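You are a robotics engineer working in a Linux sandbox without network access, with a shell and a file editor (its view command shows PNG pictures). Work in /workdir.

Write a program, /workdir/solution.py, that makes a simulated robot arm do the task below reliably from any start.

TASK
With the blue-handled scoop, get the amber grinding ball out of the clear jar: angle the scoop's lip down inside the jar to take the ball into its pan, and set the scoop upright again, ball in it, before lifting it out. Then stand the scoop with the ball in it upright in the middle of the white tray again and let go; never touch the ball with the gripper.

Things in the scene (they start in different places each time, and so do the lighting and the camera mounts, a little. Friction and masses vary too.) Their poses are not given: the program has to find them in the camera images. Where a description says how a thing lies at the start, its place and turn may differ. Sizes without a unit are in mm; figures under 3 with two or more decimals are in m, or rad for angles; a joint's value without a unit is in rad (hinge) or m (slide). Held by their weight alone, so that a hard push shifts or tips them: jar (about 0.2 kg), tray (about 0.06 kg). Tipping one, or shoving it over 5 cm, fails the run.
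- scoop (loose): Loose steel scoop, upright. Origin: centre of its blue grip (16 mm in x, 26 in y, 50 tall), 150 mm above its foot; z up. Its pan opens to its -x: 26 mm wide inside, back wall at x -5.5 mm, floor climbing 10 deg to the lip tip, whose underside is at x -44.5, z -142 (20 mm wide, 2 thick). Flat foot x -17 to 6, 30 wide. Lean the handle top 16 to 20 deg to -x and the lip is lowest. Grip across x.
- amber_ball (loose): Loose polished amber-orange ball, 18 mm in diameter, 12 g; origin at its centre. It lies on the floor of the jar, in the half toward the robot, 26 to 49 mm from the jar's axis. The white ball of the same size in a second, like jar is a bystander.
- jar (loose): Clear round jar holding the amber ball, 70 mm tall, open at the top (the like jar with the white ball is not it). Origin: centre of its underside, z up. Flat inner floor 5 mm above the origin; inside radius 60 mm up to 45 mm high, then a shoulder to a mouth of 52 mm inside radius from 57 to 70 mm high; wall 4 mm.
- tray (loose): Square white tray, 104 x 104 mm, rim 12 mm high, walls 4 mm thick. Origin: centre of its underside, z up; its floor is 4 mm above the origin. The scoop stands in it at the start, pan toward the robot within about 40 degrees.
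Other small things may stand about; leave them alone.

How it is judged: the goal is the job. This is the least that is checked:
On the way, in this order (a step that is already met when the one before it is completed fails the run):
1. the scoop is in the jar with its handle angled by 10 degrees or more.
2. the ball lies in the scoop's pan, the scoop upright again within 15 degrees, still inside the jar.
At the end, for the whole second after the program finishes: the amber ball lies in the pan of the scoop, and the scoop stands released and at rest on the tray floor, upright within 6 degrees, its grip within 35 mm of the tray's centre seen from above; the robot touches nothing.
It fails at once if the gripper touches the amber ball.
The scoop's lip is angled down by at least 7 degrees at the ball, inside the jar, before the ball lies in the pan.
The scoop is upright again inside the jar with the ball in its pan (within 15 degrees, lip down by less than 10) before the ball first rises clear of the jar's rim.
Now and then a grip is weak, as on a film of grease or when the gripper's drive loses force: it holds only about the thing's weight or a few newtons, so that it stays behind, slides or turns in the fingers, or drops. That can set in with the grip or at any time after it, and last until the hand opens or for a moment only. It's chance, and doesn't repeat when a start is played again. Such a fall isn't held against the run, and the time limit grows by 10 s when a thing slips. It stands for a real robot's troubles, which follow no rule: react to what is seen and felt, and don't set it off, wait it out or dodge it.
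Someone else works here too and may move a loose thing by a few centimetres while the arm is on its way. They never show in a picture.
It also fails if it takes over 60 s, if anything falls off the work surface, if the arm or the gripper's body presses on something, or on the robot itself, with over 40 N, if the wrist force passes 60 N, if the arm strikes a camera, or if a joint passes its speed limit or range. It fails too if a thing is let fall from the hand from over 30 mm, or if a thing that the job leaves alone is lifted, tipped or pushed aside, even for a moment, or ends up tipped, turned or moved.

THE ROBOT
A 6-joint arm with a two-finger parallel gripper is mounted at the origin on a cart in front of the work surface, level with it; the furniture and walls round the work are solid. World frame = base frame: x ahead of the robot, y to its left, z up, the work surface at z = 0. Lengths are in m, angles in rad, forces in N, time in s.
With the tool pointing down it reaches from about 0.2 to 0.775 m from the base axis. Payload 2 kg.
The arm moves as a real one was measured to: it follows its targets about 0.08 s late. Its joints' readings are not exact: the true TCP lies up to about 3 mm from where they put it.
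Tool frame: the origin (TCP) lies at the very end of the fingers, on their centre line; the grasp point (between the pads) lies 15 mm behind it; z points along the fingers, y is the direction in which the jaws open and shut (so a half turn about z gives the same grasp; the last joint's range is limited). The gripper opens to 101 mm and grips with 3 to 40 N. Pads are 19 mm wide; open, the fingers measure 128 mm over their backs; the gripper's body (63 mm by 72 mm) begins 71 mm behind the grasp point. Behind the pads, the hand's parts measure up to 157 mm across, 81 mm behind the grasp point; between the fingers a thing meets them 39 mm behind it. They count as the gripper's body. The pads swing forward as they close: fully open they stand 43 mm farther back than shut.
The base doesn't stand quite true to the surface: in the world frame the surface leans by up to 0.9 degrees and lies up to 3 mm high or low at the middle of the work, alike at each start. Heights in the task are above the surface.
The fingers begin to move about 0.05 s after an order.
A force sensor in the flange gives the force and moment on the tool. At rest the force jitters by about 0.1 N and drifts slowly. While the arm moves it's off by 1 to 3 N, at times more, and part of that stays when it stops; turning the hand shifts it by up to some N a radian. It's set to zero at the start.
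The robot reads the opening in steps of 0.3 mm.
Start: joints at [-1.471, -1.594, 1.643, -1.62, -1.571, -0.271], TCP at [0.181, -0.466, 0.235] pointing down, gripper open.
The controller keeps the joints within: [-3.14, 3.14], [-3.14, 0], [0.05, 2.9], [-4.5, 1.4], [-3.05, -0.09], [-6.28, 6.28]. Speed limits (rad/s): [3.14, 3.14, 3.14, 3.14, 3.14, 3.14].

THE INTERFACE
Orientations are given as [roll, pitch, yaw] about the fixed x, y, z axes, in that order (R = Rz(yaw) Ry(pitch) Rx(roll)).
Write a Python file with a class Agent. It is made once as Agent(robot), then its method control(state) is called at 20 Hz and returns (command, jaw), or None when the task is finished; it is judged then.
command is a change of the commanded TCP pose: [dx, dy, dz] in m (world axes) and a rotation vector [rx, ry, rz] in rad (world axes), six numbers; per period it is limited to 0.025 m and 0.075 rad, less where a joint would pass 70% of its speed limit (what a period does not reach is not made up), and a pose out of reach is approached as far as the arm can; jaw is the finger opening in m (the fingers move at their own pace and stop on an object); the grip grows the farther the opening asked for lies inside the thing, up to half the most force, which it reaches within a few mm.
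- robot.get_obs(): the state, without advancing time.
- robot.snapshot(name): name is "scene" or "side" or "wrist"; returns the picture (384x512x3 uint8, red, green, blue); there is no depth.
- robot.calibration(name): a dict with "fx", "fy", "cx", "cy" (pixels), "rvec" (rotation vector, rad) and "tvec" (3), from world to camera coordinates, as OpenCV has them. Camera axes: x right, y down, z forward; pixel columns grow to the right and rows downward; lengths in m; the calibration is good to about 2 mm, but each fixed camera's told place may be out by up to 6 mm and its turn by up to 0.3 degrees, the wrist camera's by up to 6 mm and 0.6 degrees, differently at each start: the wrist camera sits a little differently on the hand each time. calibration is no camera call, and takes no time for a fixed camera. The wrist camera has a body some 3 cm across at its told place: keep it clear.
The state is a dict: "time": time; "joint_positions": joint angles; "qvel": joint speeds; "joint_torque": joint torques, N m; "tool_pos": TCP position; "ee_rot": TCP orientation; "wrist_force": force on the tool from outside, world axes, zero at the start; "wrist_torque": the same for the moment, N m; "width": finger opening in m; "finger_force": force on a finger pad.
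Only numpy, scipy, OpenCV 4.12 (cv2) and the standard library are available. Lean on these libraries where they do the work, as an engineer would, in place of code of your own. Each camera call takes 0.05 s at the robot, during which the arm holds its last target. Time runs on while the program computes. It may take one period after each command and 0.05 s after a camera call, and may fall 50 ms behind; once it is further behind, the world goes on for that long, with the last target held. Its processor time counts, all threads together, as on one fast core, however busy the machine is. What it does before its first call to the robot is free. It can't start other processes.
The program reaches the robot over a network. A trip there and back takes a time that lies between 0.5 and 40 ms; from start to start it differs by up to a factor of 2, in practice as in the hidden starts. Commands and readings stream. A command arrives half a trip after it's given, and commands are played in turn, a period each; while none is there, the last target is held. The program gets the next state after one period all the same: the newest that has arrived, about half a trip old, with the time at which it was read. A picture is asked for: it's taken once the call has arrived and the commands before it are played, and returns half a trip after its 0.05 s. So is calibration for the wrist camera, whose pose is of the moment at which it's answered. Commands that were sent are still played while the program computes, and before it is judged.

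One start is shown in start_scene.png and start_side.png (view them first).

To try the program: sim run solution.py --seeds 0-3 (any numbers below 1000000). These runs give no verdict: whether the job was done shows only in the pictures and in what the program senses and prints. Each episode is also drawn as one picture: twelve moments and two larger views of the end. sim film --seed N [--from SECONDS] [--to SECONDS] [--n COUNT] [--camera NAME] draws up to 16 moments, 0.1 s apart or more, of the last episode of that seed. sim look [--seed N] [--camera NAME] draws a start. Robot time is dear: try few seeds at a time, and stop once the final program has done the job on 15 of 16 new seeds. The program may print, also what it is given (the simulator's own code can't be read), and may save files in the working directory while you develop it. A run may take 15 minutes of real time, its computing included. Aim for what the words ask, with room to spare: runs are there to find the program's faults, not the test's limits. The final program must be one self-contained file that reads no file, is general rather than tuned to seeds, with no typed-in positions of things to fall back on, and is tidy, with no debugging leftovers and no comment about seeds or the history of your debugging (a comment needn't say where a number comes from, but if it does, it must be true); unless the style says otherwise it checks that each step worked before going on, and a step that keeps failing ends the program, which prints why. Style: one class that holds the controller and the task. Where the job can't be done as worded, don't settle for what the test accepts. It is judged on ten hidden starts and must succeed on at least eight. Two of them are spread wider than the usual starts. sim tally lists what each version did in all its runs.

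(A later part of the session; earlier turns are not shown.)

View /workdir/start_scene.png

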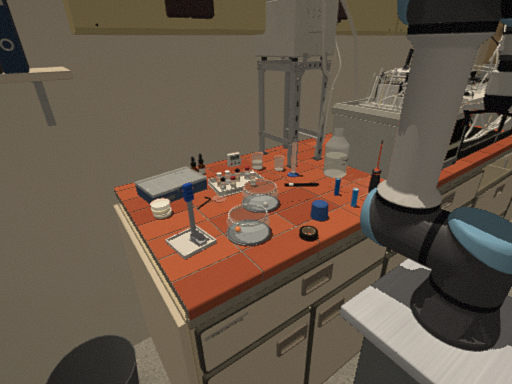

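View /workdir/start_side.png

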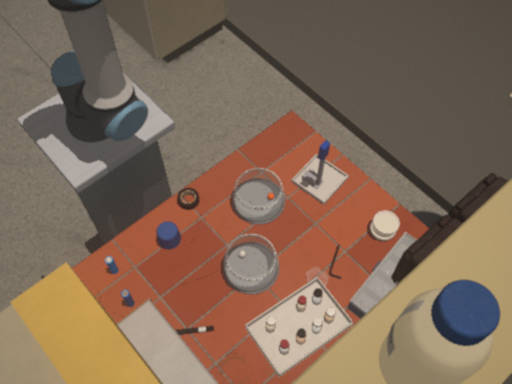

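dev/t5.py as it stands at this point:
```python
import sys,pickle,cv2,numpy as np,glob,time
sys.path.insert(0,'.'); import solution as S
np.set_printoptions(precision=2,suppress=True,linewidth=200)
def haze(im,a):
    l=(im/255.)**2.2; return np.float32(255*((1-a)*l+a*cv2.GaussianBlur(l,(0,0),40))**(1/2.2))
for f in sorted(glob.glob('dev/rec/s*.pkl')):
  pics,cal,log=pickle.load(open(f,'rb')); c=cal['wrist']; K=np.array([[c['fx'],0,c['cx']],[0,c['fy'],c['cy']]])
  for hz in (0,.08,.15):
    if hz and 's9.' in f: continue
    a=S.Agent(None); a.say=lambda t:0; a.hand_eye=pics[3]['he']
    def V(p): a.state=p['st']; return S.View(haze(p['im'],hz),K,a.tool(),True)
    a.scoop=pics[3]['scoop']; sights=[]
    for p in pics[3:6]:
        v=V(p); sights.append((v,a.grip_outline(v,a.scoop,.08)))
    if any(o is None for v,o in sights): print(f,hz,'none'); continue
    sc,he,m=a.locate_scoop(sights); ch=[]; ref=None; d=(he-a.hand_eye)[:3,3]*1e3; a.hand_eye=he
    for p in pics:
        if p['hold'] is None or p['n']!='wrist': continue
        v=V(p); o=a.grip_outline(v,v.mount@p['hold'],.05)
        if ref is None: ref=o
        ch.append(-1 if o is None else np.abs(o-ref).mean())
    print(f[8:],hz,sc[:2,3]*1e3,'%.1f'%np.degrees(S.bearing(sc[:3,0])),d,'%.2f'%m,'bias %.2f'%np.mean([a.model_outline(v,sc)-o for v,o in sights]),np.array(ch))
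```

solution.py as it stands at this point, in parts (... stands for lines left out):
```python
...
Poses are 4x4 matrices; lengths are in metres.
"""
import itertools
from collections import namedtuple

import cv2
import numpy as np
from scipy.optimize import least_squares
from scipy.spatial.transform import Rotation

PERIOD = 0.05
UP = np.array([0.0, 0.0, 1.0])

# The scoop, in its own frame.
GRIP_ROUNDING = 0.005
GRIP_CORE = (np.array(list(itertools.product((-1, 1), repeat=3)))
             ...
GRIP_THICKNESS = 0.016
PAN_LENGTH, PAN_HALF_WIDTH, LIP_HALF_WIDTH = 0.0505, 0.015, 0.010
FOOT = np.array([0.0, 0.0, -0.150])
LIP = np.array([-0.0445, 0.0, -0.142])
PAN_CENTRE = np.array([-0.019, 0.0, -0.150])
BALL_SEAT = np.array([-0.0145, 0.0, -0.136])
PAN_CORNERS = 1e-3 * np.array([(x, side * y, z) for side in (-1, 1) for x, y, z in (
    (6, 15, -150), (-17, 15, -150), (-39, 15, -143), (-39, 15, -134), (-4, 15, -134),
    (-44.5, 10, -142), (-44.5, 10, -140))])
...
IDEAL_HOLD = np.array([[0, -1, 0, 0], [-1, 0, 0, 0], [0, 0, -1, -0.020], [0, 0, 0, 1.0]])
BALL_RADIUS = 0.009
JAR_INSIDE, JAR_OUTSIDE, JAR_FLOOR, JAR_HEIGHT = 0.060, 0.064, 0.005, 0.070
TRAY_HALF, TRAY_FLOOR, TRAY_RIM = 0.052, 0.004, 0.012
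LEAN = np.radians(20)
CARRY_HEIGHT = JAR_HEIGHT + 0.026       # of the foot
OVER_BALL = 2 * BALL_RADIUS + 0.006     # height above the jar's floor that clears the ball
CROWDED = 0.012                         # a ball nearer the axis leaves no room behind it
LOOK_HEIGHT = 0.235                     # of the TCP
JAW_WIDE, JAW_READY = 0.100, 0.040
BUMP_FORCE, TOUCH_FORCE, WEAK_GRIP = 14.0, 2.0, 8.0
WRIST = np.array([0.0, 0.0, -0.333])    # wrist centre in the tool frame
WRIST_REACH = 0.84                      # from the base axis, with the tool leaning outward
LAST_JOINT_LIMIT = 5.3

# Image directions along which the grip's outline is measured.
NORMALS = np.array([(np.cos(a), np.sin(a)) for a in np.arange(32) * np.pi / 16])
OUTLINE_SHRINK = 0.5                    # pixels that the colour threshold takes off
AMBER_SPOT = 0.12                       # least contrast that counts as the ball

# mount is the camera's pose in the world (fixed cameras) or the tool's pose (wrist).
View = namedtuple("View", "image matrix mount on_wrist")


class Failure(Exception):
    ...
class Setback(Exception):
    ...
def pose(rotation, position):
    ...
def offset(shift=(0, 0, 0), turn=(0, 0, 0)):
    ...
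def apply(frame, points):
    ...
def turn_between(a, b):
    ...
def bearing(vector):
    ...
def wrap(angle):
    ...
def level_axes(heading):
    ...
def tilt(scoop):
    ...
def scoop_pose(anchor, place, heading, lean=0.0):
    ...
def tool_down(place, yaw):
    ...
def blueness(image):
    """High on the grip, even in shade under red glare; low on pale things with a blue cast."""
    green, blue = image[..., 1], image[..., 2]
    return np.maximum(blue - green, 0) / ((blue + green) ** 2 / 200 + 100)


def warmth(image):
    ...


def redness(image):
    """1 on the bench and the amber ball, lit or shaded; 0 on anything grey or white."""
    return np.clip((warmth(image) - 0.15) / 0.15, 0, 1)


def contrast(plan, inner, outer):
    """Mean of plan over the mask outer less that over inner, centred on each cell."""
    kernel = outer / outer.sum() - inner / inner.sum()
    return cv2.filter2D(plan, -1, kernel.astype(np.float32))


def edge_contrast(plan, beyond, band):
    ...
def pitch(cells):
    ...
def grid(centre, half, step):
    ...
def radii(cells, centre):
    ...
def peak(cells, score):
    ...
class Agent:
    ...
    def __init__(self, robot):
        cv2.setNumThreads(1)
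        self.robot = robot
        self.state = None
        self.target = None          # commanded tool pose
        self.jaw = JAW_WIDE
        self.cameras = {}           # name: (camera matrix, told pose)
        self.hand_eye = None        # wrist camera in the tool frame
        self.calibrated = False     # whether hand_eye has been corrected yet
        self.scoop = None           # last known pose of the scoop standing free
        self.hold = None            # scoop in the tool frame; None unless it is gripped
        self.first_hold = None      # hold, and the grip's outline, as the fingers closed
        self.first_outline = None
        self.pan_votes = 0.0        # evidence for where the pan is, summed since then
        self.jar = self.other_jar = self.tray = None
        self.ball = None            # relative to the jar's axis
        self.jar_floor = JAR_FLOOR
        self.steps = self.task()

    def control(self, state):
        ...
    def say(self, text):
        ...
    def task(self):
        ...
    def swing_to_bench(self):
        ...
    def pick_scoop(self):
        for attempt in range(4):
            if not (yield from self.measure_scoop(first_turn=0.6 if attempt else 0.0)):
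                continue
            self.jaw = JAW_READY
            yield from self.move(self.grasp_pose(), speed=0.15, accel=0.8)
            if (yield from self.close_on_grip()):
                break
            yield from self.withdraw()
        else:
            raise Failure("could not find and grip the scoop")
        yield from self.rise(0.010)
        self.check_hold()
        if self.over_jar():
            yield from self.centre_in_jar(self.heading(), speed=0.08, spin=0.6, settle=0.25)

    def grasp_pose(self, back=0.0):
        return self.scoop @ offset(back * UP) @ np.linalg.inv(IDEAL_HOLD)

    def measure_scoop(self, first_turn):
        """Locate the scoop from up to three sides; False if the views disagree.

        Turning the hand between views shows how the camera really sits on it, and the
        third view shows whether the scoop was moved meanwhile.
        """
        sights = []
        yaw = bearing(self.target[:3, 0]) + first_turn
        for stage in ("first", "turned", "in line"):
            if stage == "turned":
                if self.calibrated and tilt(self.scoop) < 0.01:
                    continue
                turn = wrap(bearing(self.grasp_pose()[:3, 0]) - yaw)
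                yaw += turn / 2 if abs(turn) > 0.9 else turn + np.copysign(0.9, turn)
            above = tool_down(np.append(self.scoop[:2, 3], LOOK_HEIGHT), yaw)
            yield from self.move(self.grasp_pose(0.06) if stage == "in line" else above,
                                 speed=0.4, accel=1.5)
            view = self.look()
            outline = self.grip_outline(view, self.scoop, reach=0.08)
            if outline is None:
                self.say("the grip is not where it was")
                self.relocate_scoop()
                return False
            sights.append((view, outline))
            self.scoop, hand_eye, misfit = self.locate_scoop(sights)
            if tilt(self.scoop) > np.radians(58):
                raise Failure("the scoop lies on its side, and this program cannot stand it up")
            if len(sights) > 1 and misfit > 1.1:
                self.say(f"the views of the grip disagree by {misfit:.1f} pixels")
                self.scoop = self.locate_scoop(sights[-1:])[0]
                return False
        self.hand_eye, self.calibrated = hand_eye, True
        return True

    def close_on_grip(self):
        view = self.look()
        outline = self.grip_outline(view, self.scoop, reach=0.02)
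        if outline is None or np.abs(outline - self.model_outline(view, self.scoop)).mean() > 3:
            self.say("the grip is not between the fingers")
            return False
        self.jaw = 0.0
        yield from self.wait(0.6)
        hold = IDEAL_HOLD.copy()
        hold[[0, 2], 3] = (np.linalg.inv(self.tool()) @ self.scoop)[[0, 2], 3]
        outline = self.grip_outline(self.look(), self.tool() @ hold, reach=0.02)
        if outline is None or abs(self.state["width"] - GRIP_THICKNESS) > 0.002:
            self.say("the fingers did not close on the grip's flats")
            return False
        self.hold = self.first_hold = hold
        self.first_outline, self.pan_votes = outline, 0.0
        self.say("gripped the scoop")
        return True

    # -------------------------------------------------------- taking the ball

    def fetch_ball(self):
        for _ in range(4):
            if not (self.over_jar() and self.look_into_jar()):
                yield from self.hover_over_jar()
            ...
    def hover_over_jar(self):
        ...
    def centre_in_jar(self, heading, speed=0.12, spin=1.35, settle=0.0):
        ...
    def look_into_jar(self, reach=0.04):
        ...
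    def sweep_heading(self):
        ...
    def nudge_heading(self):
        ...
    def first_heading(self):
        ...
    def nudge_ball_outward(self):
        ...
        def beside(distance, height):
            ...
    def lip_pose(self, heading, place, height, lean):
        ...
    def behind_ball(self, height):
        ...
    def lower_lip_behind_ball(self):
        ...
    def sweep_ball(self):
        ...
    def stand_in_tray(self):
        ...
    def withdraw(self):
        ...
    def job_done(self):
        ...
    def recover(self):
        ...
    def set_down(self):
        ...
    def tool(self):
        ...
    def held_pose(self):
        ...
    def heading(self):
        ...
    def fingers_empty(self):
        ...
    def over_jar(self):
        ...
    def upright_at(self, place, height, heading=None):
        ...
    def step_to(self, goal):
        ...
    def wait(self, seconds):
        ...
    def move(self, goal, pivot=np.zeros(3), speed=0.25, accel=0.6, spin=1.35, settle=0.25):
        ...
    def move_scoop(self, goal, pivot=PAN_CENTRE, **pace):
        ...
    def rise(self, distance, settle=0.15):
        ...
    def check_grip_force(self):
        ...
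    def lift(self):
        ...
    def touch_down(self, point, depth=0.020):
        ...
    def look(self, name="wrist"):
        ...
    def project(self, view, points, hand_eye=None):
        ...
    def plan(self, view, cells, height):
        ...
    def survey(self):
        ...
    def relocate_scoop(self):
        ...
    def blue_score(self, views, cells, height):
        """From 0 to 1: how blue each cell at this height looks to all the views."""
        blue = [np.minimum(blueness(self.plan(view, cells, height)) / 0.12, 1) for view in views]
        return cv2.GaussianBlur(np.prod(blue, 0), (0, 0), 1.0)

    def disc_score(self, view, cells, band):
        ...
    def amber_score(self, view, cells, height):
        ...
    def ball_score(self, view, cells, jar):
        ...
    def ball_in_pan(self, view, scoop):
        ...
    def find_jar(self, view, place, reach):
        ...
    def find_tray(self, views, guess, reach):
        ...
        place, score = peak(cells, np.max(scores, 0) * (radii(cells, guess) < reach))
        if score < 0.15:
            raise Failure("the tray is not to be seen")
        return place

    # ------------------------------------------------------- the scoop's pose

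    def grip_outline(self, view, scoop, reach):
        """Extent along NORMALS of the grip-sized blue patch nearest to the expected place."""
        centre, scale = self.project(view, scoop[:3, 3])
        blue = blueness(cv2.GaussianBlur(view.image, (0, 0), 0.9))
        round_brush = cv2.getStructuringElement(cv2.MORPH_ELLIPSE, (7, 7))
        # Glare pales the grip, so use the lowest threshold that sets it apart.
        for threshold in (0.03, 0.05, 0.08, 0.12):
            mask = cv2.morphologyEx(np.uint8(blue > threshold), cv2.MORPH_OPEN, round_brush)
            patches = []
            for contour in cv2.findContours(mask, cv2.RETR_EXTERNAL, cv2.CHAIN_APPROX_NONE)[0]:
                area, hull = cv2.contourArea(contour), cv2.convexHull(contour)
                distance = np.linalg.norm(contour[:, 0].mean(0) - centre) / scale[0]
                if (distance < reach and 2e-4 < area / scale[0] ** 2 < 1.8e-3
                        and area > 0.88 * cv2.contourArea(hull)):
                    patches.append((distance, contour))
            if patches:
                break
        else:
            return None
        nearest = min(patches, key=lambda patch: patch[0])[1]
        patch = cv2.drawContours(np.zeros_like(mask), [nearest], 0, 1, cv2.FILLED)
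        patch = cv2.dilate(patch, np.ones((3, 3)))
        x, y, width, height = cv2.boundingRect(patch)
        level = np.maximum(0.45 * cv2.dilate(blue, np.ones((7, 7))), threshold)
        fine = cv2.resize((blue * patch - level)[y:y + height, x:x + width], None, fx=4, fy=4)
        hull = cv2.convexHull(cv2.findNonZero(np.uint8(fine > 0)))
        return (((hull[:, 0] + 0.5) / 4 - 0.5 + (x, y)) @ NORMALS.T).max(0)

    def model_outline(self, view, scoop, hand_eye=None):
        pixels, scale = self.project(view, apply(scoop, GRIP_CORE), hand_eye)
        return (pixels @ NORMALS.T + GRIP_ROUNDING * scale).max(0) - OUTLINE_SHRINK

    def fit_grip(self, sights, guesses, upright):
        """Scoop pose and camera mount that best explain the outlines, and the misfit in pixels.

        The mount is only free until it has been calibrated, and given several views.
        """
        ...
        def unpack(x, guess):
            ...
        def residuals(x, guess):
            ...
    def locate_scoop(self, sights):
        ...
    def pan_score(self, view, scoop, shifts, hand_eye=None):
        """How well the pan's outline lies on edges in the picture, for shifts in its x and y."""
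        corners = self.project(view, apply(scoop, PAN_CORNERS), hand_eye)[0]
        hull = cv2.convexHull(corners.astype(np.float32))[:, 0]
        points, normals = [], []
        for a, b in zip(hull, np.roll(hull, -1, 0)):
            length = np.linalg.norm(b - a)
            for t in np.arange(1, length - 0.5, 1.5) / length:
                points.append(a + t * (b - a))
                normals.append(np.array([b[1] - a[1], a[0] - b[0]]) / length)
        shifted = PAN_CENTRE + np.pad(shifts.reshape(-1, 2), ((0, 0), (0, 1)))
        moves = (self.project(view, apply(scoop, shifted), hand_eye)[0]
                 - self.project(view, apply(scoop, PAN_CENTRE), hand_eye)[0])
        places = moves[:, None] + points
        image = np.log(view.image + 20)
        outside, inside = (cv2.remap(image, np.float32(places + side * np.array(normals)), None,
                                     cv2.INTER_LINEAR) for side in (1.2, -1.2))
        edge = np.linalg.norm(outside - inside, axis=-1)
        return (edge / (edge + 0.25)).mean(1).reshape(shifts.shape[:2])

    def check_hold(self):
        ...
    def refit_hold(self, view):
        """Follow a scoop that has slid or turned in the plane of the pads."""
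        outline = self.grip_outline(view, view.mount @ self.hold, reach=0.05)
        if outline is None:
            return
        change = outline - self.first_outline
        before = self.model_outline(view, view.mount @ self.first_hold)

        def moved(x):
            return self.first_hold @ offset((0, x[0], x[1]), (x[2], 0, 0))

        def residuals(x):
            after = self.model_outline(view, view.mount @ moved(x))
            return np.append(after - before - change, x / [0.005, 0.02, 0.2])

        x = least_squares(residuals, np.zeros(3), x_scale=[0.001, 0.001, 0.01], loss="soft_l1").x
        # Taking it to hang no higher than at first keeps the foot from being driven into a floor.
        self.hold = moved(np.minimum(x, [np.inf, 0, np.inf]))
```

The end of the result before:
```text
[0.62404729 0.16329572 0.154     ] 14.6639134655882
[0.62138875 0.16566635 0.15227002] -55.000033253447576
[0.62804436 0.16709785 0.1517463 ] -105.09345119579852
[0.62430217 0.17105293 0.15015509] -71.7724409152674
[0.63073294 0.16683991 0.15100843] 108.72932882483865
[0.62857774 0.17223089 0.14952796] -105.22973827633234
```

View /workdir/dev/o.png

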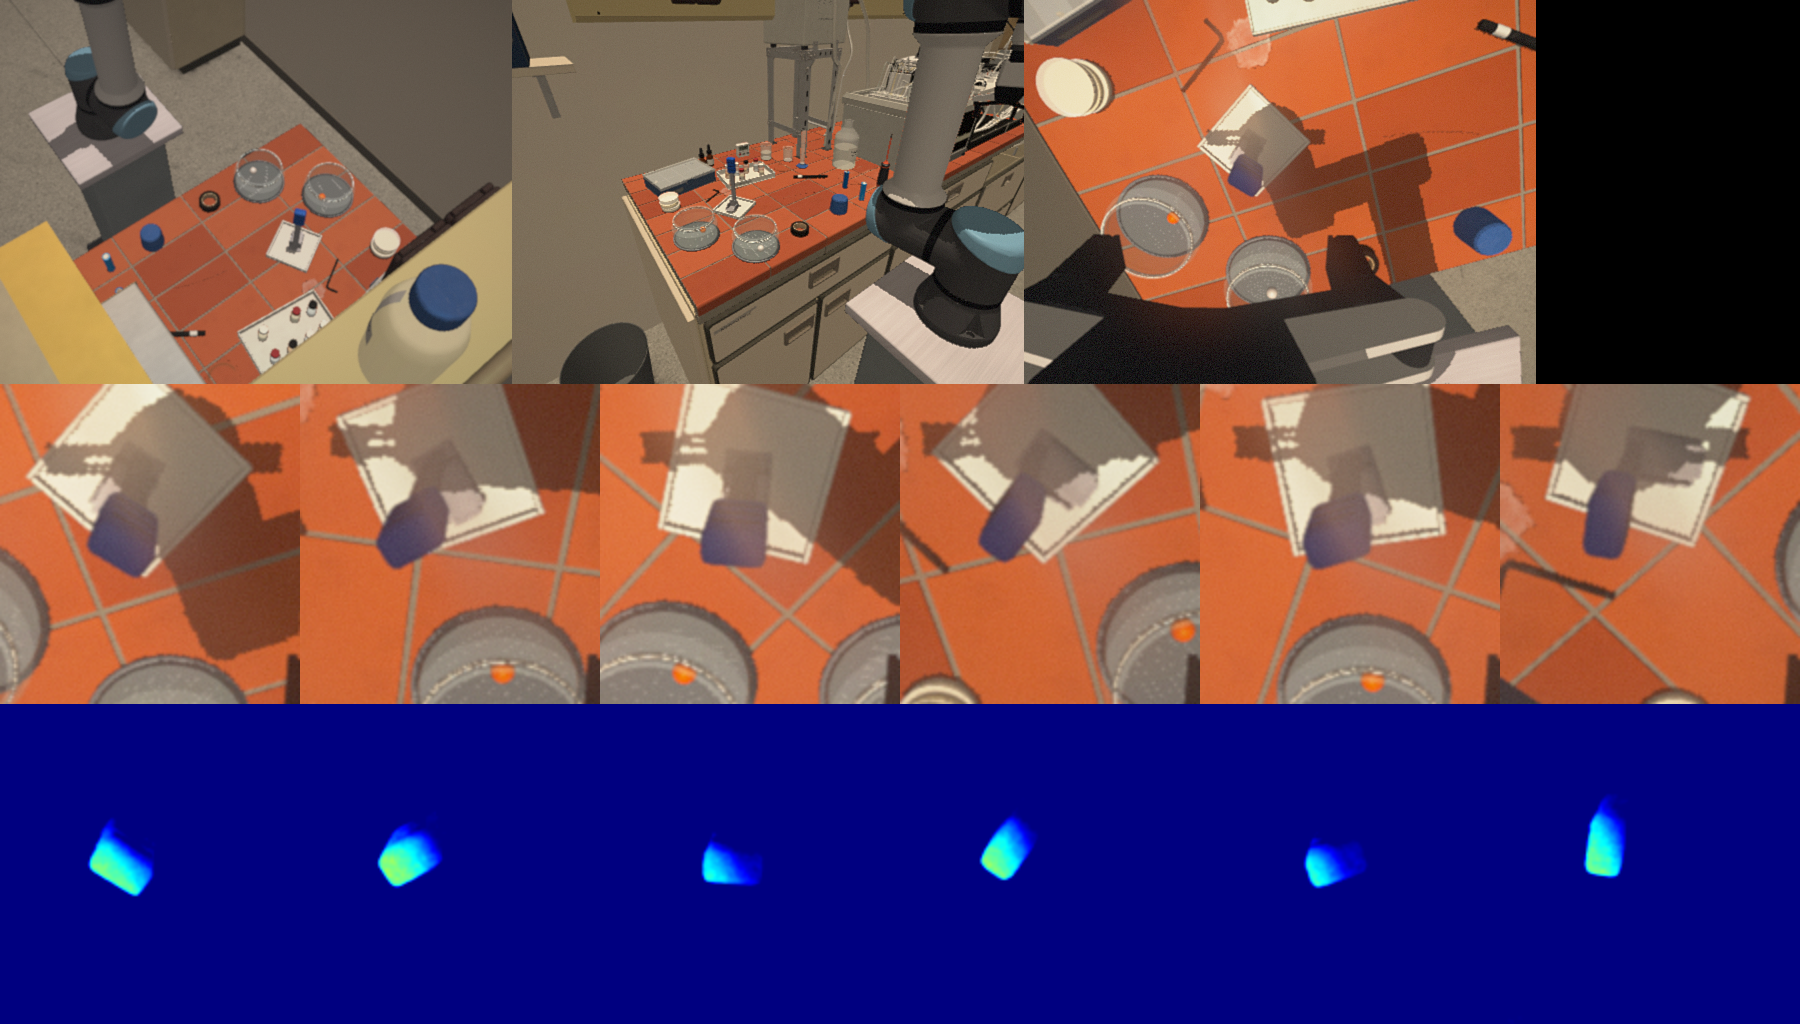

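```bash
cd /workdir; cat > dev/t7.py <<'E'
import sys,pickle,cv2,numpy as np,glob,time,importlib
sys.path.insert(0,'.'); sys.path.insert(0,'dev'); S=importlib.import_module(sys.argv[1])
from multiprocessing import Pool
np.set_printoptions(precision=2,suppress=True,linewidth=200)
Y,X=np.mgrid[:384,:512]
def haze(im,h):
    if h is None: return np.float32(im)
    a=(h[0]*np.exp(-((X-h[1])**2+(Y-h[2])**2)/2/45**2))[...,None]
    l=np.float32(im/255.)**2.2; b=cv2.resize(cv2.GaussianBlur(cv2.resize(l,None,fx=.25,fy=.25,interpolation=cv2.INTER_AREA),(0,0),8),(512,384))
    o=255*((1-a)*l+a*b)**(1/2.2)
    return np.float32(o+np.random.randn(384,512,3)*a*5).clip(0,255)
def one(f):
  pics,cal,log=pickle.load(open(f,'rb')); c=cal['wrist']; K=np.array([[c['fx'],0,c['cx']],[0,c['fy'],c['cy']]]); out=[]; base=None
  real=any(k in f for k in('s9.','s2000','s14.'))
  for hz in [None]+([] if real else [(.33,235,160),(.33,205,215),(.33,215,265)]):
    a=S.Agent(None); a.say=lambda t:0; a.hand_eye=pics[3]['he']
    def V(p): a.state=p['st']; return S.View(haze(p['im'],hz),K,a.tool(),True)
    a.scoop=pics[3]['scoop'].copy(); sights=[]
    for p in pics[3:6]:
        v=V(p); sights.append((v,a.grip_outline(v,a.scoop,.08)))
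    if any(o is None for v,o in sights): out.append('NONE'); continue
    sc,he,m=a.locate_scoop(sights); ch=[]; ref=None; a.hand_eye=he
    if base is None: base=sc
    sh=S.grid((0,0),.005,.001); fs=[sum(a.pan_score(v,o,sh,he).max() for v,_ in sights) for o in(sc,sc@S.offset(turn=np.pi*S.UP))]
    n=0
    for p in pics:
        if p['hold'] is None or p['n']!='wrist':
            if n: break
            continue
        n+=1; v=V(p); o=a.grip_outline(v,v.mount@p['hold'],.05)
        if ref is None: ref=o
        ch.append(9 if o is None else np.maximum(ref-o,0).mean())
    out.append('m%.2f b%+.2f d%.1f y%3.0f f%.2f ch%.2f'%(m,np.mean([a.model_outline(v,sc)-o for v,o in sights]),np.linalg.norm((sc-base)[:2,3])*1e3,np.degrees(np.linalg.norm(S.turn_between(sc,base))),fs[0]/fs[1],max(ch+[0])))
  return '%-6s'%f[8:-4]+' | '.join(out)
for l in Pool(4).map(one,sorted(glob.glob('dev/rec/s*.pkl'))): print(l)
E
export OPENBLAS_NUM_THREADS=1; python3 dev/t7.py solution
python3 - <<'E'
s=open('solution.py').read()
a=s.index("        patch = cv2.drawContours"); b=s.index("    def model_outline")
s=s[:a]+'''        patch = cv2.drawContours(np.zeros_like(mask), [nearest], 0, 1, cv2.FILLED)
        # Let the patch flood outward as far as the nearest edges in the picture.
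        margin, zoom = 0.022 * scale[0], 3
        away = cv2.distanceTransform(1 - patch, cv2.DIST_L2, 3)
        x, y, width, height = cv2.boundingRect(np.uint8(away < margin + 3))
        labels = np.zeros_like(patch)
        labels[(away > margin) | (blue < -0.02) & (away > 1.5)] = 1
        labels[cv2.erode(patch, np.ones((5, 5))) > 0] = 2
        labels = cv2.resize(labels[y:y + height, x:x + width], None, fx=zoom, fy=zoom,
                            interpolation=cv2.INTER_NEAREST).astype(np.int32)
        r, g, b = cv2.split(cv2.resize(smooth[y:y + height, x:x + width], None, fx=zoom, fy=zoom, interpolation=cv2.INTER_CUBIC))
        relief = np.dstack([3 * (b - g) + 128, 2 * (b - r) + 128, g])
        cv2.watershed(np.uint8(np.clip(relief, 0, 255)), labels)
        hull = cv2.convexHull(cv2.findNonZero(np.uint8(labels == 2)))
        return (((hull[:, 0] + 0.5) / zoom - 0.5 + (x, y)) @ NORMALS.T).max(0)

'''+s[b:]
s=s.replace("blue = blueness(cv2.GaussianBlur(view.image, (0, 0), 0.9))","smooth = cv2.GaussianBlur(view.image, (0, 0), 0.9)\n        blue = blueness(smooth)")
s=s.replace("np.maximum(blue - green, 0) /","(blue - green) /").replace("np.minimum(blueness(self.plan(view, cells, height)) / 0.12, 1)","np.clip(blueness(self.plan(view, cells, height)) / 0.12, 0, 1)")
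open('dev/v_ws.py','w').write(s)
E
echo; python3 dev/t7.py v_ws
```

```text
s10   m0.48 b+0.02 d0.0 y  0 f1.58 ch9.00 | m0.57 b+0.13 d0.0 y  0 f1.52 ch9.00 | m0.47 b+0.07 d0.1 y  0 f1.58 ch9.00 | m0.47 b+0.03 d0.0 y  0 f1.57 ch9.00
s100  m0.50 b+0.06 d0.0 y  0 f1.65 ch0.05 | m4.40 b+2.22 d2.4 y 10 f1.01 ch0.24 | NONE | m0.57 b+0.11 d0.1 y  0 f1.64 ch0.07
s101  m0.50 b-0.01 d0.0 y  0 f1.94 ch0.11 | m0.87 b+0.26 d0.5 y  1 f2.10 ch0.11 | m0.44 b+0.04 d0.1 y  0 f2.04 ch0.83 | m0.50 b+0.00 d0.0 y  0 f1.96 ch1.16
s102  m0.51 b+0.13 d0.0 y  0 f1.45 ch0.47 | m0.89 b+0.34 d0.4 y  0 f1.45 ch0.46 | m0.54 b+0.16 d0.1 y  0 f1.48 ch0.45 | m0.51 b+0.13 d0.0 y  0 f1.44 ch0.47
s103  m0.47 b+0.12 d0.0 y  0 f1.38 ch0.08 | m3.85 b+2.02 d4.4 y174 f1.29 ch0.06 | m3.23 b+1.42 d6.1 y 11 f1.17 ch0.86 | m0.47 b+0.13 d0.0 y  0 f1.38 ch0.08
s104  m0.49 b-0.11 d0.0 y  0 f1.57 ch0.45 | m1.05 b+0.12 d1.8 y  2 f1.55 ch0.46 | m0.48 b-0.06 d0.1 y  0 f1.61 ch0.21 | m0.47 b-0.11 d0.0 y  0 f1.58 ch0.21
s105  m0.50 b+0.10 d0.0 y  0 f1.37 ch0.13 | m2.40 b+1.06 d1.2 y  2 f1.22 ch0.13 | m0.55 b+0.17 d0.2 y  0 f1.47 ch0.18 | m0.50 b+0.11 d0.1 y  0 f1.41 ch0.09
s106  m0.45 b-0.02 d0.0 y  0 f1.34 ch0.91 | m2.33 b+1.02 d1.1 y  0 f1.21 ch0.59 | m1.55 b+0.41 d2.6 y  0 f1.29 ch1.17 | m0.44 b-0.00 d0.0 y  0 f1.34 ch0.22
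s107  m0.43 b+0.05 d0.0 y  0 f1.82 ch0.20 | m0.45 b+0.05 d0.1 y  0 f1.89 ch0.18 | m0.41 b+0.02 d0.0 y  0 f1.87 ch1.49 | m0.43 b+0.04 d0.0 y  0 f1.82 ch2.26
s14   m0.38 b-0.02 d0.0 y  0 f1.48 ch5.30
s2    m0.49 b+0.06 d0.0 y  0 f2.19 ch0.34 | m2.87 b+1.14 d0.2 y  0 f1.60 ch0.35 | m0.57 b+0.12 d0.2 y  0 f2.24 ch1.89 | m0.49 b+0.06 d0.0 y  0 f2.17 ch0.58
s20   m0.35 b-0.07 d0.0 y  0 f2.55 ch0.65 | m0.65 b+0.16 d1.0 y  1 f2.52 ch0.64 | m0.33 b+0.00 d0.2 y  0 f2.58 ch1.10 | m0.34 b-0.05 d0.1 y  0 f2.55 ch1.21
s2000 m4.05 b+1.98 d0.0 y  0 f1.46 ch0.00
s3    m0.37 b+0.01 d0.0 y  0 f1.81 ch0.12 | m0.44 b+0.13 d0.1 y  0 f1.68 ch0.11 | m0.39 b+0.09 d0.1 y  0 f1.81 ch0.12 | m0.36 b+0.03 d0.0 y  0 f1.80 ch0.20
s4    m0.47 b+0.15 d0.0 y  0 f1.65 ch0.16 | m2.80 b+1.39 d0.7 y  4 f1.39 ch0.22 | m0.62 b+0.26 d0.2 y  0 f1.69 ch0.21 | m0.49 b+0.17 d0.0 y  0 f1.64 ch0.17
s50   m0.39 b+0.00 d0.0 y  0 f1.55 ch0.19 | m1.16 b+0.31 d1.5 y  1 f1.74 ch0.18 | m0.40 b+0.03 d0.0 y  0 f1.70 ch0.37 | m0.39 b+0.00 d0.0 y  0 f1.60 ch1.57
s52   m0.39 b+0.06 d0.0 y  0 f1.54 ch0.48 | m0.51 b+0.16 d0.1 y  0 f1.50 ch0.51 | m0.42 b+0.11 d0.1 y  0 f1.62 ch0.63 | m0.39 b+0.07 d0.0 y  0 f1.55 ch0.59
s55   m0.59 b-0.15 d0.0 y  0 f1.56 ch0.38 | m2.44 b+0.39 d3.8 y  4 f1.37 ch0.40 | m0.58 b-0.09 d0.1 y  0 f1.71 ch0.37 | m0.58 b-0.14 d0.0 y  0 f1.60 ch0.50
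s9    m0.52 b-0.02 d0.0 y  0 f1.60 ch0.10

s10   m0.70 b+0.04 d0.0 y  0 f1.57 ch9.00 | m0.69 b-0.07 d0.2 y  1 f1.50 ch9.00 | m0.73 b-0.03 d0.1 y  0 f1.55 ch9.00 | m0.69 b-0.02 d0.3 y  0 f1.55 ch9.00
s100  m0.64 b-0.04 d0.0 y  0 f1.63 ch0.15 | m4.26 b+2.13 d2.3 y175 f1.04 ch0.12 | NONE | m0.65 b-0.05 d0.2 y  1 f1.63 ch0.23
s101  m0.44 b-0.01 d0.0 y  0 f1.94 ch0.34 | m0.65 b-0.08 d0.1 y  0 f2.02 ch0.78 | m0.62 b-0.08 d0.1 y  1 f2.02 ch7.40 | m0.59 b-0.04 d0.1 y  0 f1.94 ch8.36
s102  m0.51 b+0.09 d0.0 y  0 f1.44 ch0.34 | m0.55 b+0.01 d0.1 y  2 f1.50 ch0.30 | m0.55 b+0.02 d0.1 y  2 f1.48 ch0.24 | m0.52 b+0.05 d0.1 y  0 f1.47 ch0.22
s103  m1.41 b-0.22 d0.0 y  0 f1.36 ch0.96 | m3.24 b+0.57 d1.7 y  1 f1.23 ch2.95 | m1.40 b-0.27 d0.2 y  0 f1.38 ch3.10 | m0.60 b-0.11 d1.1 y  0 f1.36 ch1.37
s104  m0.66 b-0.18 d0.0 y  0 f1.60 ch0.07 | m0.63 b-0.18 d0.0 y  0 f1.68 ch0.17 | m0.75 b-0.18 d0.3 y  0 f1.65 ch0.15 | m0.59 b-0.16 d0.1 y  0 f1.60 ch0.10
s105  m0.61 b+0.07 d0.0 y  0 f1.38 ch0.17 | m0.58 b+0.03 d0.3 y  1 f1.47 ch0.14 | m0.55 b+0.02 d0.3 y  0 f1.49 ch0.12 | m0.57 b+0.01 d0.2 y  0 f1.43 ch0.16
s106  m0.77 b-0.14 d0.0 y  0 f1.36 ch8.55 | m0.85 b-0.14 d0.1 y  1 f1.29 ch8.83 | m0.79 b-0.14 d0.2 y  0 f1.36 ch8.84 | m0.77 b-0.14 d0.2 y  0 f1.36 ch0.12
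s107  m0.73 b-0.06 d0.0 y  0 f1.88 ch1.35 | m0.95 b-0.09 d0.1 y  0 f1.93 ch0.90 | m0.94 b-0.13 d0.1 y  1 f1.92 ch10.49 | m0.78 b-0.07 d0.1 y  0 f1.88 ch14.44
s14   m0.55 b-0.05 d0.0 y  0 f1.48 ch5.37
s2    m0.57 b-0.00 d0.0 y  0 f2.19 ch1.29 | m3.48 b+0.34 d1.6 y  4 f2.02 ch0.25 | m0.93 b-0.04 d0.1 y  1 f2.13 ch1.28 | m0.61 b-0.00 d0.1 y  1 f2.19 ch0.57
s20   m0.52 b-0.12 d0.0 y  0 f2.62 ch3.60 | m0.58 b-0.08 d0.0 y  1 f2.53 ch3.30 | m0.54 b-0.08 d0.2 y  0 f2.63 ch8.75 | m0.53 b-0.10 d0.2 y  0 f2.60 ch8.13
s2000 m3.59 b+1.32 d0.0 y  0 f1.41 ch0.00
s3    m0.63 b-0.01 d0.0 y  0 f1.74 ch0.23 | m0.56 b-0.02 d0.2 y  1 f1.66 ch0.22 | m0.59 b-0.00 d0.1 y  1 f1.79 ch0.22 | m0.63 b-0.02 d0.1 y  0 f1.73 ch0.22
s4    m0.58 b-0.02 d0.0 y  0 f1.68 ch0.34 | m3.59 b+0.84 d2.7 y  2 f1.26 ch0.28 | m0.74 b+0.07 d0.3 y  0 f1.78 ch0.39 | m0.59 b+0.00 d0.1 y  0 f1.70 ch0.30
s50   m0.54 b+0.01 d0.0 y  0 f1.53 ch0.32 | m0.81 b-0.14 d0.2 y  1 f1.67 ch0.19 | m0.58 b-0.01 d0.0 y  0 f1.67 ch0.19 | m0.55 b-0.01 d0.2 y  1 f1.58 ch0.38
s52   m0.59 b+0.07 d0.0 y  0 f1.59 ch0.41 | m0.63 b+0.05 d0.3 y  0 f1.56 ch0.44 | m0.63 b+0.04 d0.1 y  1 f1.58 ch0.40 | m0.63 b+0.02 d0.2 y  1 f1.54 ch0.38
s55   m1.44 b-0.24 d0.0 y  0 f1.51 ch0.29 | m1.37 b-0.34 d0.4 y  1 f1.68 ch0.44 | m1.31 b-0.29 d0.4 y  1 f1.65 ch0.29 | m1.30 b-0.24 d0.5 y  1 f1.55 ch0.28
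s9    m1.08 b-0.27 d0.0 y  0 f1.54 ch0.72
```

```bash
cd /workdir; cp solution.py dev/v_blob.py; python3 - <<'E'
s=open('solution.py').read()
def rep(a,b):
    global s
    assert a in s,a
    s=s.replace(a,b)
rep("from scipy.optimize","from scipy.ndimage import median_filter\nfrom scipy.optimize")
rep('''def contrast(plan''','''def blue_hue(image):
    """Rises from any background into the grip, even where a smudge on the lens pales it."""
    return np.log(cv2.GaussianBlur(image, (0, 0), 0.7) + 20) @ np.float32([-0.5, -0.5, 1])


def rim_points(pixels):
    """Points 2 pixels apart round the convex hull of pixels, and the outward normals there."""
    hull = cv2.convexHull(np.float32(pixels))[:, 0]
    sides = np.roll(hull, -1, 0) - hull
    lengths = np.linalg.norm(sides, axis=1, keepdims=True)
    ends = np.cumsum(lengths)
    along = np.arange(0.5, ends[-1], 2.0)
    index = np.searchsorted(ends, along)
    tangents = sides[index] / lengths[index]
    points = hull[index] + sides[index] - (ends[index] - along)[:, None] * tangents
    return points, tangents[:, ::-1] * [1, -1]


def step_across(image, places, normals):
    """The picture just inside less that just outside, at rows of places on an outline."""
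    inside, outside = (cv2.remap(image, np.float32(places + side * normals), None, cv2.INTER_LINEAR)
                       for side in (-1.2, 1.2))
    return inside - outside


def find_edges(hue, points, normals, reach):
    """How far out along each normal the grip's edge lies, and whether it is a clear one."""
    distances = np.arange(-reach, reach + 0.1, 0.25)
    steps = step_across(hue, points + distances[:, None, None] * normals, normals)
    best = steps.argmax(0)
    clear = (steps.max(0) > GRIP_EDGE) & (best > 0) & (best < len(distances) - 1)
    return distances[best], clear


def contrast(plan''')
rep("AMBER_SPOT = ","GRIP_EDGE = 0.05                        # least step in hue that counts as the grip's edge\nAMBER_SPOT = ")
rep("OUTLINE_SHRINK = 0.5                    # pixels that the colour threshold takes off","OUTLINE_SHRINK = 0.0")
a=s.index("        corners = self.project(view, apply(scoop, PAN_CORNERS)"); b=s.index("        shifted = PAN_CENTRE")
s=s[:a]+"        points, normals = rim_points(self.project(view, apply(scoop, PAN_CORNERS), hand_eye)[0])\n"+s[b:]
a=s.index("        places = moves[:, None]"); b=s.index("        return (edge / (edge")
s=s[:a]+'''        steps = step_across(np.log(view.image + 20), moves[:, None] + points, normals)
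        edge = np.linalg.norm(steps, axis=-1)
'''+s[b:]
rep("def grip_outline(","def patch_outline(")
s=s.replace("self.grip_outline(","self.patch_outline(")
rep('''    def model_outline(''','''    def grip_outline(self, view, reach):
        """Outline traced on the edges of a standing grip or, failing that, of its blue patch."""
        patch = self.patch_outline(view, self.scoop, reach)
        guess = self.scoop
        if patch is not None:
            guess = self.fit_grip([(view, patch)], [guess], upright=True)[0]
        place = np.append(guess[:2, 3], TRAY_FLOOR)
        hue = blue_hue(view.image)
        shifts = grid((0, 0), 18, 1.5).reshape(-1, 1, 2)
        matches = []
        for heading in np.radians(np.arange(0, 180, 7.5)):
            points, normals = self.grip_rim(view, scoop_pose(FOOT, place, heading))
            steps = step_across(hue, points + shifts, normals)
            scores = (steps / (np.abs(steps) + 0.1)).mean(1)
            matches.append((scores.max(), points + shifts[scores.argmax()], normals))
        _, points, normals = max(matches, key=lambda match: match[0])
        distances, clear = find_edges(hue, points, normals, reach=3.0)
        self.dbg = clear.mean()
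        if clear.mean() < 0.8:
            return patch
        distances = median_filter(distances[clear], 5, mode="wrap")
        return ((points[clear] + distances[:, None] * normals[clear]) @ NORMALS.T).max(0)

    def grip_rim(self, view, scoop):
        pixels, scale = self.project(view, apply(scoop, GRIP_CORE))
        balls = pixels[:, None] + GRIP_ROUNDING * scale[:, None] * NORMALS
        return rim_points(balls.reshape(-1, 2))

    def grip_edges(self, view, scoop):
        """The clear edges close to where the grip should be: points, normals, share of its rim."""
        points, normals = self.grip_rim(view, scoop)
        distances, clear = find_edges(blue_hue(view.image), points, normals, reach=4.0)
        return (points + distances[:, None] * normals)[clear], normals[clear], clear.mean()

    def model_outline(''')
open('dev/v_edge.py','w').write(s)
t=open('dev/t7.py').read()
t=t.replace("a.grip_outline(v,a.scoop,.08)))","a.grip_outline(v,.08))); cl.append(a.dbg)").replace("sights=[]\n","sights=[]; cl=[]\n")
t=t.replace("""o=a.grip_outline(v,v.mount@p['hold'],.05)
        if ref is None: ref=o
        ch.append(9 if o is None else np.maximum(ref-o,0).mean())""","""a.hand_eye=p['he']
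        if ref is None: ref=a.grip_edges(v,v.mount@p['hold']); cl.append(ref[2])
        d,c=S.find_edges(S.blue_hue(v.image),ref[0],ref[1],4.0); ch.append(S.median_filter(np.where(c,np.abs(d),4),5,mode='wrap').mean())""")
t=t.replace("'m%.2f b","'c%.2f/%.2f m%.2f b").replace("%(m,np.mean","%(min(cl[:3]),cl[-1],m,np.mean")
open('dev/t8.py','w').write(t)
E
export OPENBLAS_NUM_THREADS=1; python3 dev/t8.py v_edge
```

```text
s10   c1.00/0.91 m0.52 b+0.45 d0.0 y  0 f1.56 ch3.10 | c0.93/0.90 m0.41 b+0.21 d0.1 y  0 f1.51 ch3.78 | c0.93/0.88 m0.40 b+0.24 d0.2 y  0 f1.58 ch3.99 | c0.98/0.89 m0.45 b+0.36 d0.1 y  0 f1.57 ch4.00
s100  c0.94/0.88 m0.42 b+0.07 d0.0 y  0 f1.65 ch0.12 | c0.73/0.88 m4.43 b+4.11 d8.3 y 16 f1.38 ch0.16 | NONE | c0.83/0.87 m0.44 b+0.06 d0.1 y  0 f1.67 ch0.16
s101  c1.00/0.94 m0.52 b+0.50 d0.0 y  0 f2.01 ch0.34 | c0.92/0.92 m0.35 b+0.26 d0.2 y  0 f2.08 ch0.28 | c0.95/0.89 m0.39 b+0.31 d0.1 y  0 f2.08 ch0.25 | c1.00/0.85 m0.46 b+0.38 d0.1 y  0 f2.02 ch0.24
s102  c1.00/0.86 m0.61 b+0.53 d0.0 y  0 f1.41 ch0.57 | c0.98/0.85 m0.49 b+0.27 d0.1 y  1 f1.48 ch0.41 | c1.00/0.81 m0.50 b+0.30 d0.2 y  0 f1.47 ch0.41 | c1.00/0.80 m0.54 b+0.38 d0.1 y  0 f1.42 ch0.42
s103  c0.95/0.91 m0.42 b+0.09 d0.0 y  0 f1.37 ch0.23 | c0.48/0.92 m4.07 b+5.07 d5.0 y176 f1.45 ch0.18 | c0.62/0.89 m3.48 b+4.02 d6.9 y 10 f1.16 ch0.20 | c0.90/0.89 m0.44 b+0.09 d0.0 y  0 f1.38 ch0.19
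s104  c1.00/0.82 m0.36 b+0.19 d0.0 y  0 f1.55 ch0.25 | c0.97/0.81 m0.37 b+0.09 d0.1 y  0 f1.65 ch0.25 | c1.00/0.81 m0.34 b+0.11 d0.1 y  0 f1.62 ch0.21 | c1.00/0.81 m0.36 b+0.17 d0.1 y  0 f1.56 ch0.24
s105  c1.00/1.00 m0.54 b+0.43 d0.0 y  0 f1.37 ch0.24 | c0.92/1.00 m0.48 b+0.06 d0.2 y  0 f1.43 ch0.16 | c0.98/1.00 m0.52 b+0.13 d0.1 y  0 f1.46 ch0.18 | c1.00/1.00 m0.50 b+0.23 d0.1 y  1 f1.42 ch0.13
s106  c1.00/0.95 m0.40 b+0.17 d0.0 y  0 f1.32 ch0.24 | c0.83/0.96 m0.43 b+0.12 d0.1 y  0 f1.24 ch0.19 | c0.98/0.94 m0.39 b+0.12 d0.1 y  0 f1.31 ch0.42 | c1.00/0.94 m0.39 b+0.17 d0.1 y  0 f1.32 ch0.37
s107  c1.00/1.00 m0.57 b+0.61 d0.0 y  0 f1.77 ch0.39 | c0.66/0.98 m0.58 b+0.49 d0.2 y  0 f1.80 ch0.38 | c0.91/0.94 m0.46 b+0.34 d0.1 y  0 f1.82 ch0.47 | c0.97/0.97 m0.50 b+0.44 d0.0 y  0 f1.76 ch0.50
s14   c1.00/1.00 m0.29 b+0.09 d0.0 y  0 f1.48 ch2.96
s2    c1.00/0.90 m0.54 b+0.76 d0.0 y  0 f2.13 ch0.55 | c0.71/0.89 m3.33 b+1.94 d1.4 y  2 f1.95 ch0.58 | c0.84/0.87 m0.46 b+0.51 d0.1 y  1 f2.26 ch0.56 | c0.91/0.82 m0.52 b+0.68 d0.1 y  0 f2.13 ch0.53
s20   c1.00/0.94 m0.33 b+0.33 d0.0 y  0 f2.56 ch0.32 | c0.88/0.93 m0.31 b+0.25 d0.2 y  0 f2.57 ch0.31 | c0.88/0.92 m0.35 b+0.22 d0.2 y  0 f2.61 ch0.34 | c0.97/0.92 m0.33 b+0.27 d0.2 y  0 f2.58 ch0.39
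s2000 c0.83/0.90 m0.49 b-0.02 d0.0 y  0 f1.32 ch0.00
s3    c1.00/0.97 m0.39 b+0.69 d0.0 y  0 f1.75 ch0.32 | c0.99/0.97 m0.34 b+0.32 d0.1 y  0 f1.70 ch0.23 | c0.99/0.96 m0.32 b+0.34 d0.1 y  0 f1.80 ch0.29 | c1.00/0.97 m0.34 b+0.50 d0.1 y  0 f1.77 ch0.35
s4    c0.98/0.97 m0.51 b+0.32 d0.0 y  0 f1.66 ch0.21 | c0.72/0.95 m2.66 b+1.36 d2.5 y  6 f1.61 ch0.18 | c0.84/0.92 m0.47 b+0.02 d0.3 y  2 f1.81 ch0.25 | c0.93/0.94 m0.47 b+0.27 d0.1 y  0 f1.68 ch0.20
s50   c1.00/1.00 m0.47 b+0.69 d0.0 y  0 f1.52 ch0.27 | c0.95/1.00 m0.32 b+0.36 d0.3 y  1 f1.67 ch0.22 | c0.95/1.00 m0.35 b+0.44 d0.1 y  1 f1.66 ch0.25 | c1.00/1.00 m0.42 b+0.59 d0.0 y  0 f1.56 ch0.22
s52   c1.00/0.96 m0.53 b+0.57 d0.0 y  0 f1.45 ch0.38 | c0.98/0.96 m0.36 b+0.29 d0.1 y  0 f1.53 ch0.34 | c0.98/0.94 m0.37 b+0.28 d0.1 y  1 f1.57 ch0.30 | c0.98/0.95 m0.43 b+0.39 d0.1 y  0 f1.49 ch0.37
s55   c1.00/0.78 m0.41 b+0.63 d0.0 y  0 f1.55 ch0.67 | c0.76/0.76 m2.72 b+1.80 d4.9 y  5 f1.35 ch0.64 | c0.88/0.73 m0.39 b+0.36 d0.4 y  0 f1.67 ch0.69 | c1.00/0.72 m0.38 b+0.48 d0.2 y  0 f1.58 ch0.58
s9    c0.99/0.95 m0.44 b+0.12 d0.0 y  0 f1.58 ch0.28
```

```bash
cd /workdir; python3 - <<'E'
s=open('dev/v_edge.py').read()
def rep(a,b):
    global s
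    assert a in s,a
    s=s.replace(a,b)
rep("OUTLINE_SHRINK = 0.0","OUTLINE_SHRINK = 0.45                   # pixels by which it looks smaller than it is")
rep('''    def grip_outline(self, view, reach):
        """Outline traced on the edges of a standing grip or, failing that, of its blue patch."""
''','''    def grip_outline(self, view, reach, standing):
        """Outline traced on the edges of an upright grip or, failing that, of its blue patch.

        If the scoop is taken to be standing, a partly hidden outline will do.
        """
''')
rep('''        self.dbg = clear.mean()
        if clear.mean() < 0.8:
            return patch
        distances = median_filter(distances[clear], 5, mode="wrap")
        return ((points[clear] + distances[:, None] * normals[clear]) @ NORMALS.T).max(0)
''','''        if clear.mean() < (0.45 if standing else 0.92):
            return patch
        distances = median_filter(distances * clear, 5, mode="wrap")
        return ((points + distances[:, None] * normals) @ NORMALS.T).max(0)
''')
a=s.index("    def grip_edges"); b=s.index("    def model_outline")
s=s[:a]+s[b:]
rep('''def contrast(plan''','''def edge_shift(image, points, normals, reach):
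    """Mean distance in pixels from the points to the grip's edge; reach where there is none."""
    distances, clear = find_edges(blue_hue(image), points, normals, reach)
    return median_filter(np.where(clear, np.abs(distances), reach), 5, mode="wrap").mean()


def contrast(plan''')
a=s.index("    def close_on_grip"); b=s.index('        self.say("gripped')
s=s[:a]+'''    def close_on_grip(self):
        view = self.look()
        if edge_shift(view.image, *self.grip_rim(view, self.scoop), reach=6.0) > 3.0:
            self.say("the grip is not between the fingers")
            return False
        self.jaw = 0.0
        yield from self.wait(0.6)
        view = self.look()
        hold = IDEAL_HOLD.copy()
        hold[[0, 2], 3] = (np.linalg.inv(view.mount) @ self.scoop)[[0, 2], 3]
        points, normals = self.grip_rim(view, view.mount @ hold)
        distances, clear = find_edges(blue_hue(view.image), points, normals, reach=4.0)
        if clear.mean() < 0.4 or abs(self.state["width"] - GRIP_THICKNESS) > 0.002:
            self.say("the fingers did not close on the grip's flats")
            return False
        self.hold = self.first_hold = hold
        self.first_edges = (points + distances[:, None] * normals)[clear], normals[clear]
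        self.first_outline = self.patch_outline(view, view.mount @ hold, reach=0.02)
        self.pan_votes = 0.0
'''+s[b:]
rep('''        outline = self.patch_outline(view, view.mount @ self.hold, reach=0.05)
        # Blue things behind the grip can only add to its outline, so just the loss counts.
        if outline is None or np.maximum(self.first_outline - outline, 0).mean() > 0.9:
''','''        if edge_shift(view.image, *self.first_edges, reach=4.0) > 1.3:
''')
rep('''        if outline is None:
            return
        change''','''        if outline is None or self.first_outline is None:
            return
        change''')
rep('''        self.first_hold = None      # hold, and the grip's outline, as the fingers closed
        self.first_outline = None
''','''        self.first_hold = None      # hold, and how the grip looked, as the fingers closed
        self.first_edges = self.first_outline = None
''')
rep("self.patch_outline(view, self.scoop, reach=0.08)","self.grip_outline(view, 0.08, standing)")
rep('''        view = self.look()
        outline = self.patch_outline(view, self.scoop, reach=0.05)
        if outline is None or np.linalg.norm(self.scoop[:2, 3] - self.tray) > TRAY_HALF:
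            return False
''','''        if np.linalg.norm(self.scoop[:2, 3] - self.tray) > TRAY_HALF:
            return False
        view = self.look()
        outline = self.grip_outline(view, 0.05, standing=True)
        if outline is None:
            return False
''')
rep("def measure_scoop(self, first_turn):","def measure_scoop(self, first_turn, standing):")
rep('''            if not (yield from self.measure_scoop(first_turn=0.6 if attempt else 0.0)):
''','''            # Once handled, the scoop may stand or lean: try each assumption in turn.
            standing = not self.calibrated or attempt % 2 == 1
            if not (yield from self.measure_scoop(0.6 if attempt else 0.0, standing)):
''')
rep('''    def grip_rim(self, view, scoop):
''','''    def grip_rim(self, view, scoop):
        """Points round the grip's silhouette for this pose, and their normals."""
''')
open('solution.py','w').write(s)
t=open('dev/t8.py').read()
t=t.replace("a.grip_outline(v,.08))); cl.append(a.dbg)","a.grip_outline(v,.08,True))); cl.append(1)")
t=t.replace("ref=a.grip_edges(v,v.mount@p['hold']); cl.append(ref[2])","P,N=a.grip_rim(v,v.mount@p['hold']); d,c=S.find_edges(S.blue_hue(v.image),P,N,4.); ref=((P+d[:,None]*N)[c],N[c]); cl.append(c.mean())")
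t=t.replace("    n=0\n","    n=0; v=V(pics[6]); cl[0]=S.edge_shift(v.image,*a.grip_rim(v,sc),6.)\n").replace("min(cl[:3])","cl[0]")
open('dev/t8.py','w').write(t)
E
export OPENBLAS_NUM_THREADS=1; python3 dev/t8.py solution; awk 'length>100{print FNR}' solution.py
```

```text
s10   c0.82/0.91 m0.45 b+0.04 d0.0 y  0 f1.57 ch3.10 | c1.02/0.90 m0.40 b-0.24 d0.2 y  0 f1.48 ch3.79 | c0.96/0.89 m0.39 b-0.18 d0.2 y  0 f1.55 ch4.00 | c0.86/0.90 m0.39 b-0.06 d0.1 y  0 f1.55 ch4.00
s100  c0.60/0.88 m0.41 b-0.34 d0.0 y  0 f1.67 ch0.12 | c0.70/0.88 m0.52 b-0.44 d0.1 y  0 f1.74 ch0.16 | c0.69/0.88 m0.47 b-0.39 d0.1 y  1 f1.74 ch0.26 | c0.50/0.86 m0.41 b-0.39 d0.1 y  0 f1.69 ch0.18
s101  c0.28/0.94 m0.45 b+0.08 d0.0 y  0 f1.98 ch0.34 | c0.42/0.92 m0.35 b-0.15 d0.2 y  0 f2.05 ch0.26 | c0.28/0.87 m0.36 b-0.11 d0.0 y  0 f2.03 ch0.27 | c0.33/0.86 m0.40 b-0.02 d0.1 y  0 f1.95 ch0.24
s102  c0.42/0.86 m0.47 b+0.11 d0.0 y  0 f1.45 ch0.57 | c0.56/0.84 m0.43 b-0.16 d0.2 y  1 f1.52 ch0.42 | c0.56/0.81 m0.39 b-0.13 d0.1 y  0 f1.50 ch0.42 | c0.53/0.80 m0.44 b-0.04 d0.2 y  1 f1.43 ch0.42
s103  c0.85/0.91 m0.46 b-0.38 d0.0 y  0 f1.37 ch0.23 | c0.91/0.92 m0.72 b-0.47 d8.4 y  3 f1.22 ch0.18 | c1.46/0.87 m0.67 b-0.41 d8.2 y  3 f1.21 ch0.24 | c0.81/0.91 m0.43 b-0.45 d0.0 y  0 f1.36 ch0.15
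s104  c0.64/0.82 m0.47 b-0.26 d0.0 y  0 f1.57 ch0.25 | c0.71/0.81 m0.49 b-0.37 d0.1 y  0 f1.65 ch0.26 | c0.66/0.81 m0.46 b-0.31 d0.1 y  0 f1.61 ch0.19 | c0.64/0.80 m0.46 b-0.28 d0.0 y  0 f1.57 ch0.20
s105  c0.79/1.00 m0.42 b+0.01 d0.0 y  0 f1.36 ch0.24 | c0.74/1.00 m0.49 b-0.38 d0.3 y  1 f1.45 ch0.14 | c0.66/1.00 m0.45 b-0.30 d0.2 y  1 f1.49 ch0.17 | c0.64/1.00 m0.45 b-0.20 d0.1 y  0 f1.41 ch0.16
s106  c0.83/0.95 m0.45 b-0.25 d0.0 y  0 f1.32 ch0.24 | c0.83/0.95 m0.49 b-0.41 d0.1 y  0 f1.29 ch0.19 | c1.03/0.94 m0.48 b-0.34 d0.1 y  0 f1.33 ch0.33 | c1.00/0.94 m0.45 b-0.29 d0.1 y  0 f1.32 ch0.35
s107  c0.98/1.00 m0.43 b+0.16 d0.0 y  0 f1.78 ch0.39 | c1.01/0.98 m0.47 b-0.34 d0.2 y  1 f1.86 ch0.36 | c1.25/0.95 m0.42 b-0.12 d0.1 y  0 f1.81 ch0.50 | c0.90/0.97 m0.42 b+0.03 d0.0 y  0 f1.78 ch0.51
s14   c0.85/1.00 m0.37 b-0.36 d0.0 y  0 f1.48 ch2.96
s2    c0.53/0.90 m0.43 b+0.35 d0.0 y  0 f2.21 ch0.55 | c1.21/0.89 m0.48 b-0.08 d0.2 y  2 f2.19 ch0.57 | c1.35/0.85 m0.39 b+0.03 d0.2 y  0 f2.24 ch0.56 | c0.49/0.85 m0.42 b+0.21 d0.1 y  0 f2.15 ch0.56
s20   c0.47/0.94 m0.35 b-0.12 d0.0 y  0 f2.61 ch0.32 | c0.39/0.93 m0.34 b-0.18 d0.1 y  0 f2.63 ch0.33 | c0.46/0.92 m0.41 b-0.24 d0.2 y  0 f2.60 ch0.39 | c0.46/0.92 m0.35 b-0.15 d0.1 y  0 f2.58 ch0.39
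s2000 c0.77/1.00 m0.45 b-0.20 d0.0 y  0 f1.33 ch0.00
s3    c0.72/0.97 m0.35 b+0.24 d0.0 y  0 f1.79 ch0.32 | c1.17/0.97 m0.44 b-0.10 d0.1 y  1 f1.68 ch0.24 | c1.12/0.96 m0.42 b-0.10 d0.1 y  0 f1.79 ch0.32 | c1.09/0.97 m0.39 b+0.07 d0.0 y  0 f1.78 ch0.37
s4    c0.91/0.97 m0.35 b-0.08 d0.0 y  0 f1.66 ch0.21 | c1.99/0.95 m0.45 b-0.55 d0.3 y  3 f1.78 ch0.18 | c1.87/0.89 m0.35 b-0.46 d0.1 y  3 f1.82 ch0.25 | c0.91/0.95 m0.31 b-0.16 d0.1 y  0 f1.70 ch0.21
s50   c0.69/1.00 m0.36 b+0.23 d0.0 y  0 f1.53 ch0.27 | c0.94/1.00 m0.40 b-0.08 d0.3 y  1 f1.66 ch0.23 | c0.74/1.00 m0.35 b+0.03 d0.2 y  0 f1.61 ch0.24 | c0.66/1.00 m0.36 b+0.16 d0.1 y  0 f1.58 ch0.22
s52   c0.63/0.96 m0.36 b+0.13 d0.0 y  0 f1.47 ch0.38 | c0.91/0.96 m0.27 b-0.17 d0.1 y  1 f1.51 ch0.34 | c0.82/0.94 m0.30 b-0.16 d0.1 y  1 f1.54 ch0.30 | c0.69/0.94 m0.33 b-0.02 d0.0 y  0 f1.50 ch0.44
s55   c0.61/0.78 m0.48 b+0.20 d0.0 y  0 f1.52 ch0.67 | c0.46/0.76 m0.54 b-0.07 d0.5 y  0 f1.67 ch0.64 | c0.41/0.71 m0.57 b-0.11 d0.3 y  0 f1.63 ch0.64 | c0.44/0.74 m0.51 b+0.05 d0.2 y  0 f1.57 ch0.60
s9    c0.81/0.95 m0.51 b-0.35 d0.0 y  0 f1.56 ch0.28
```

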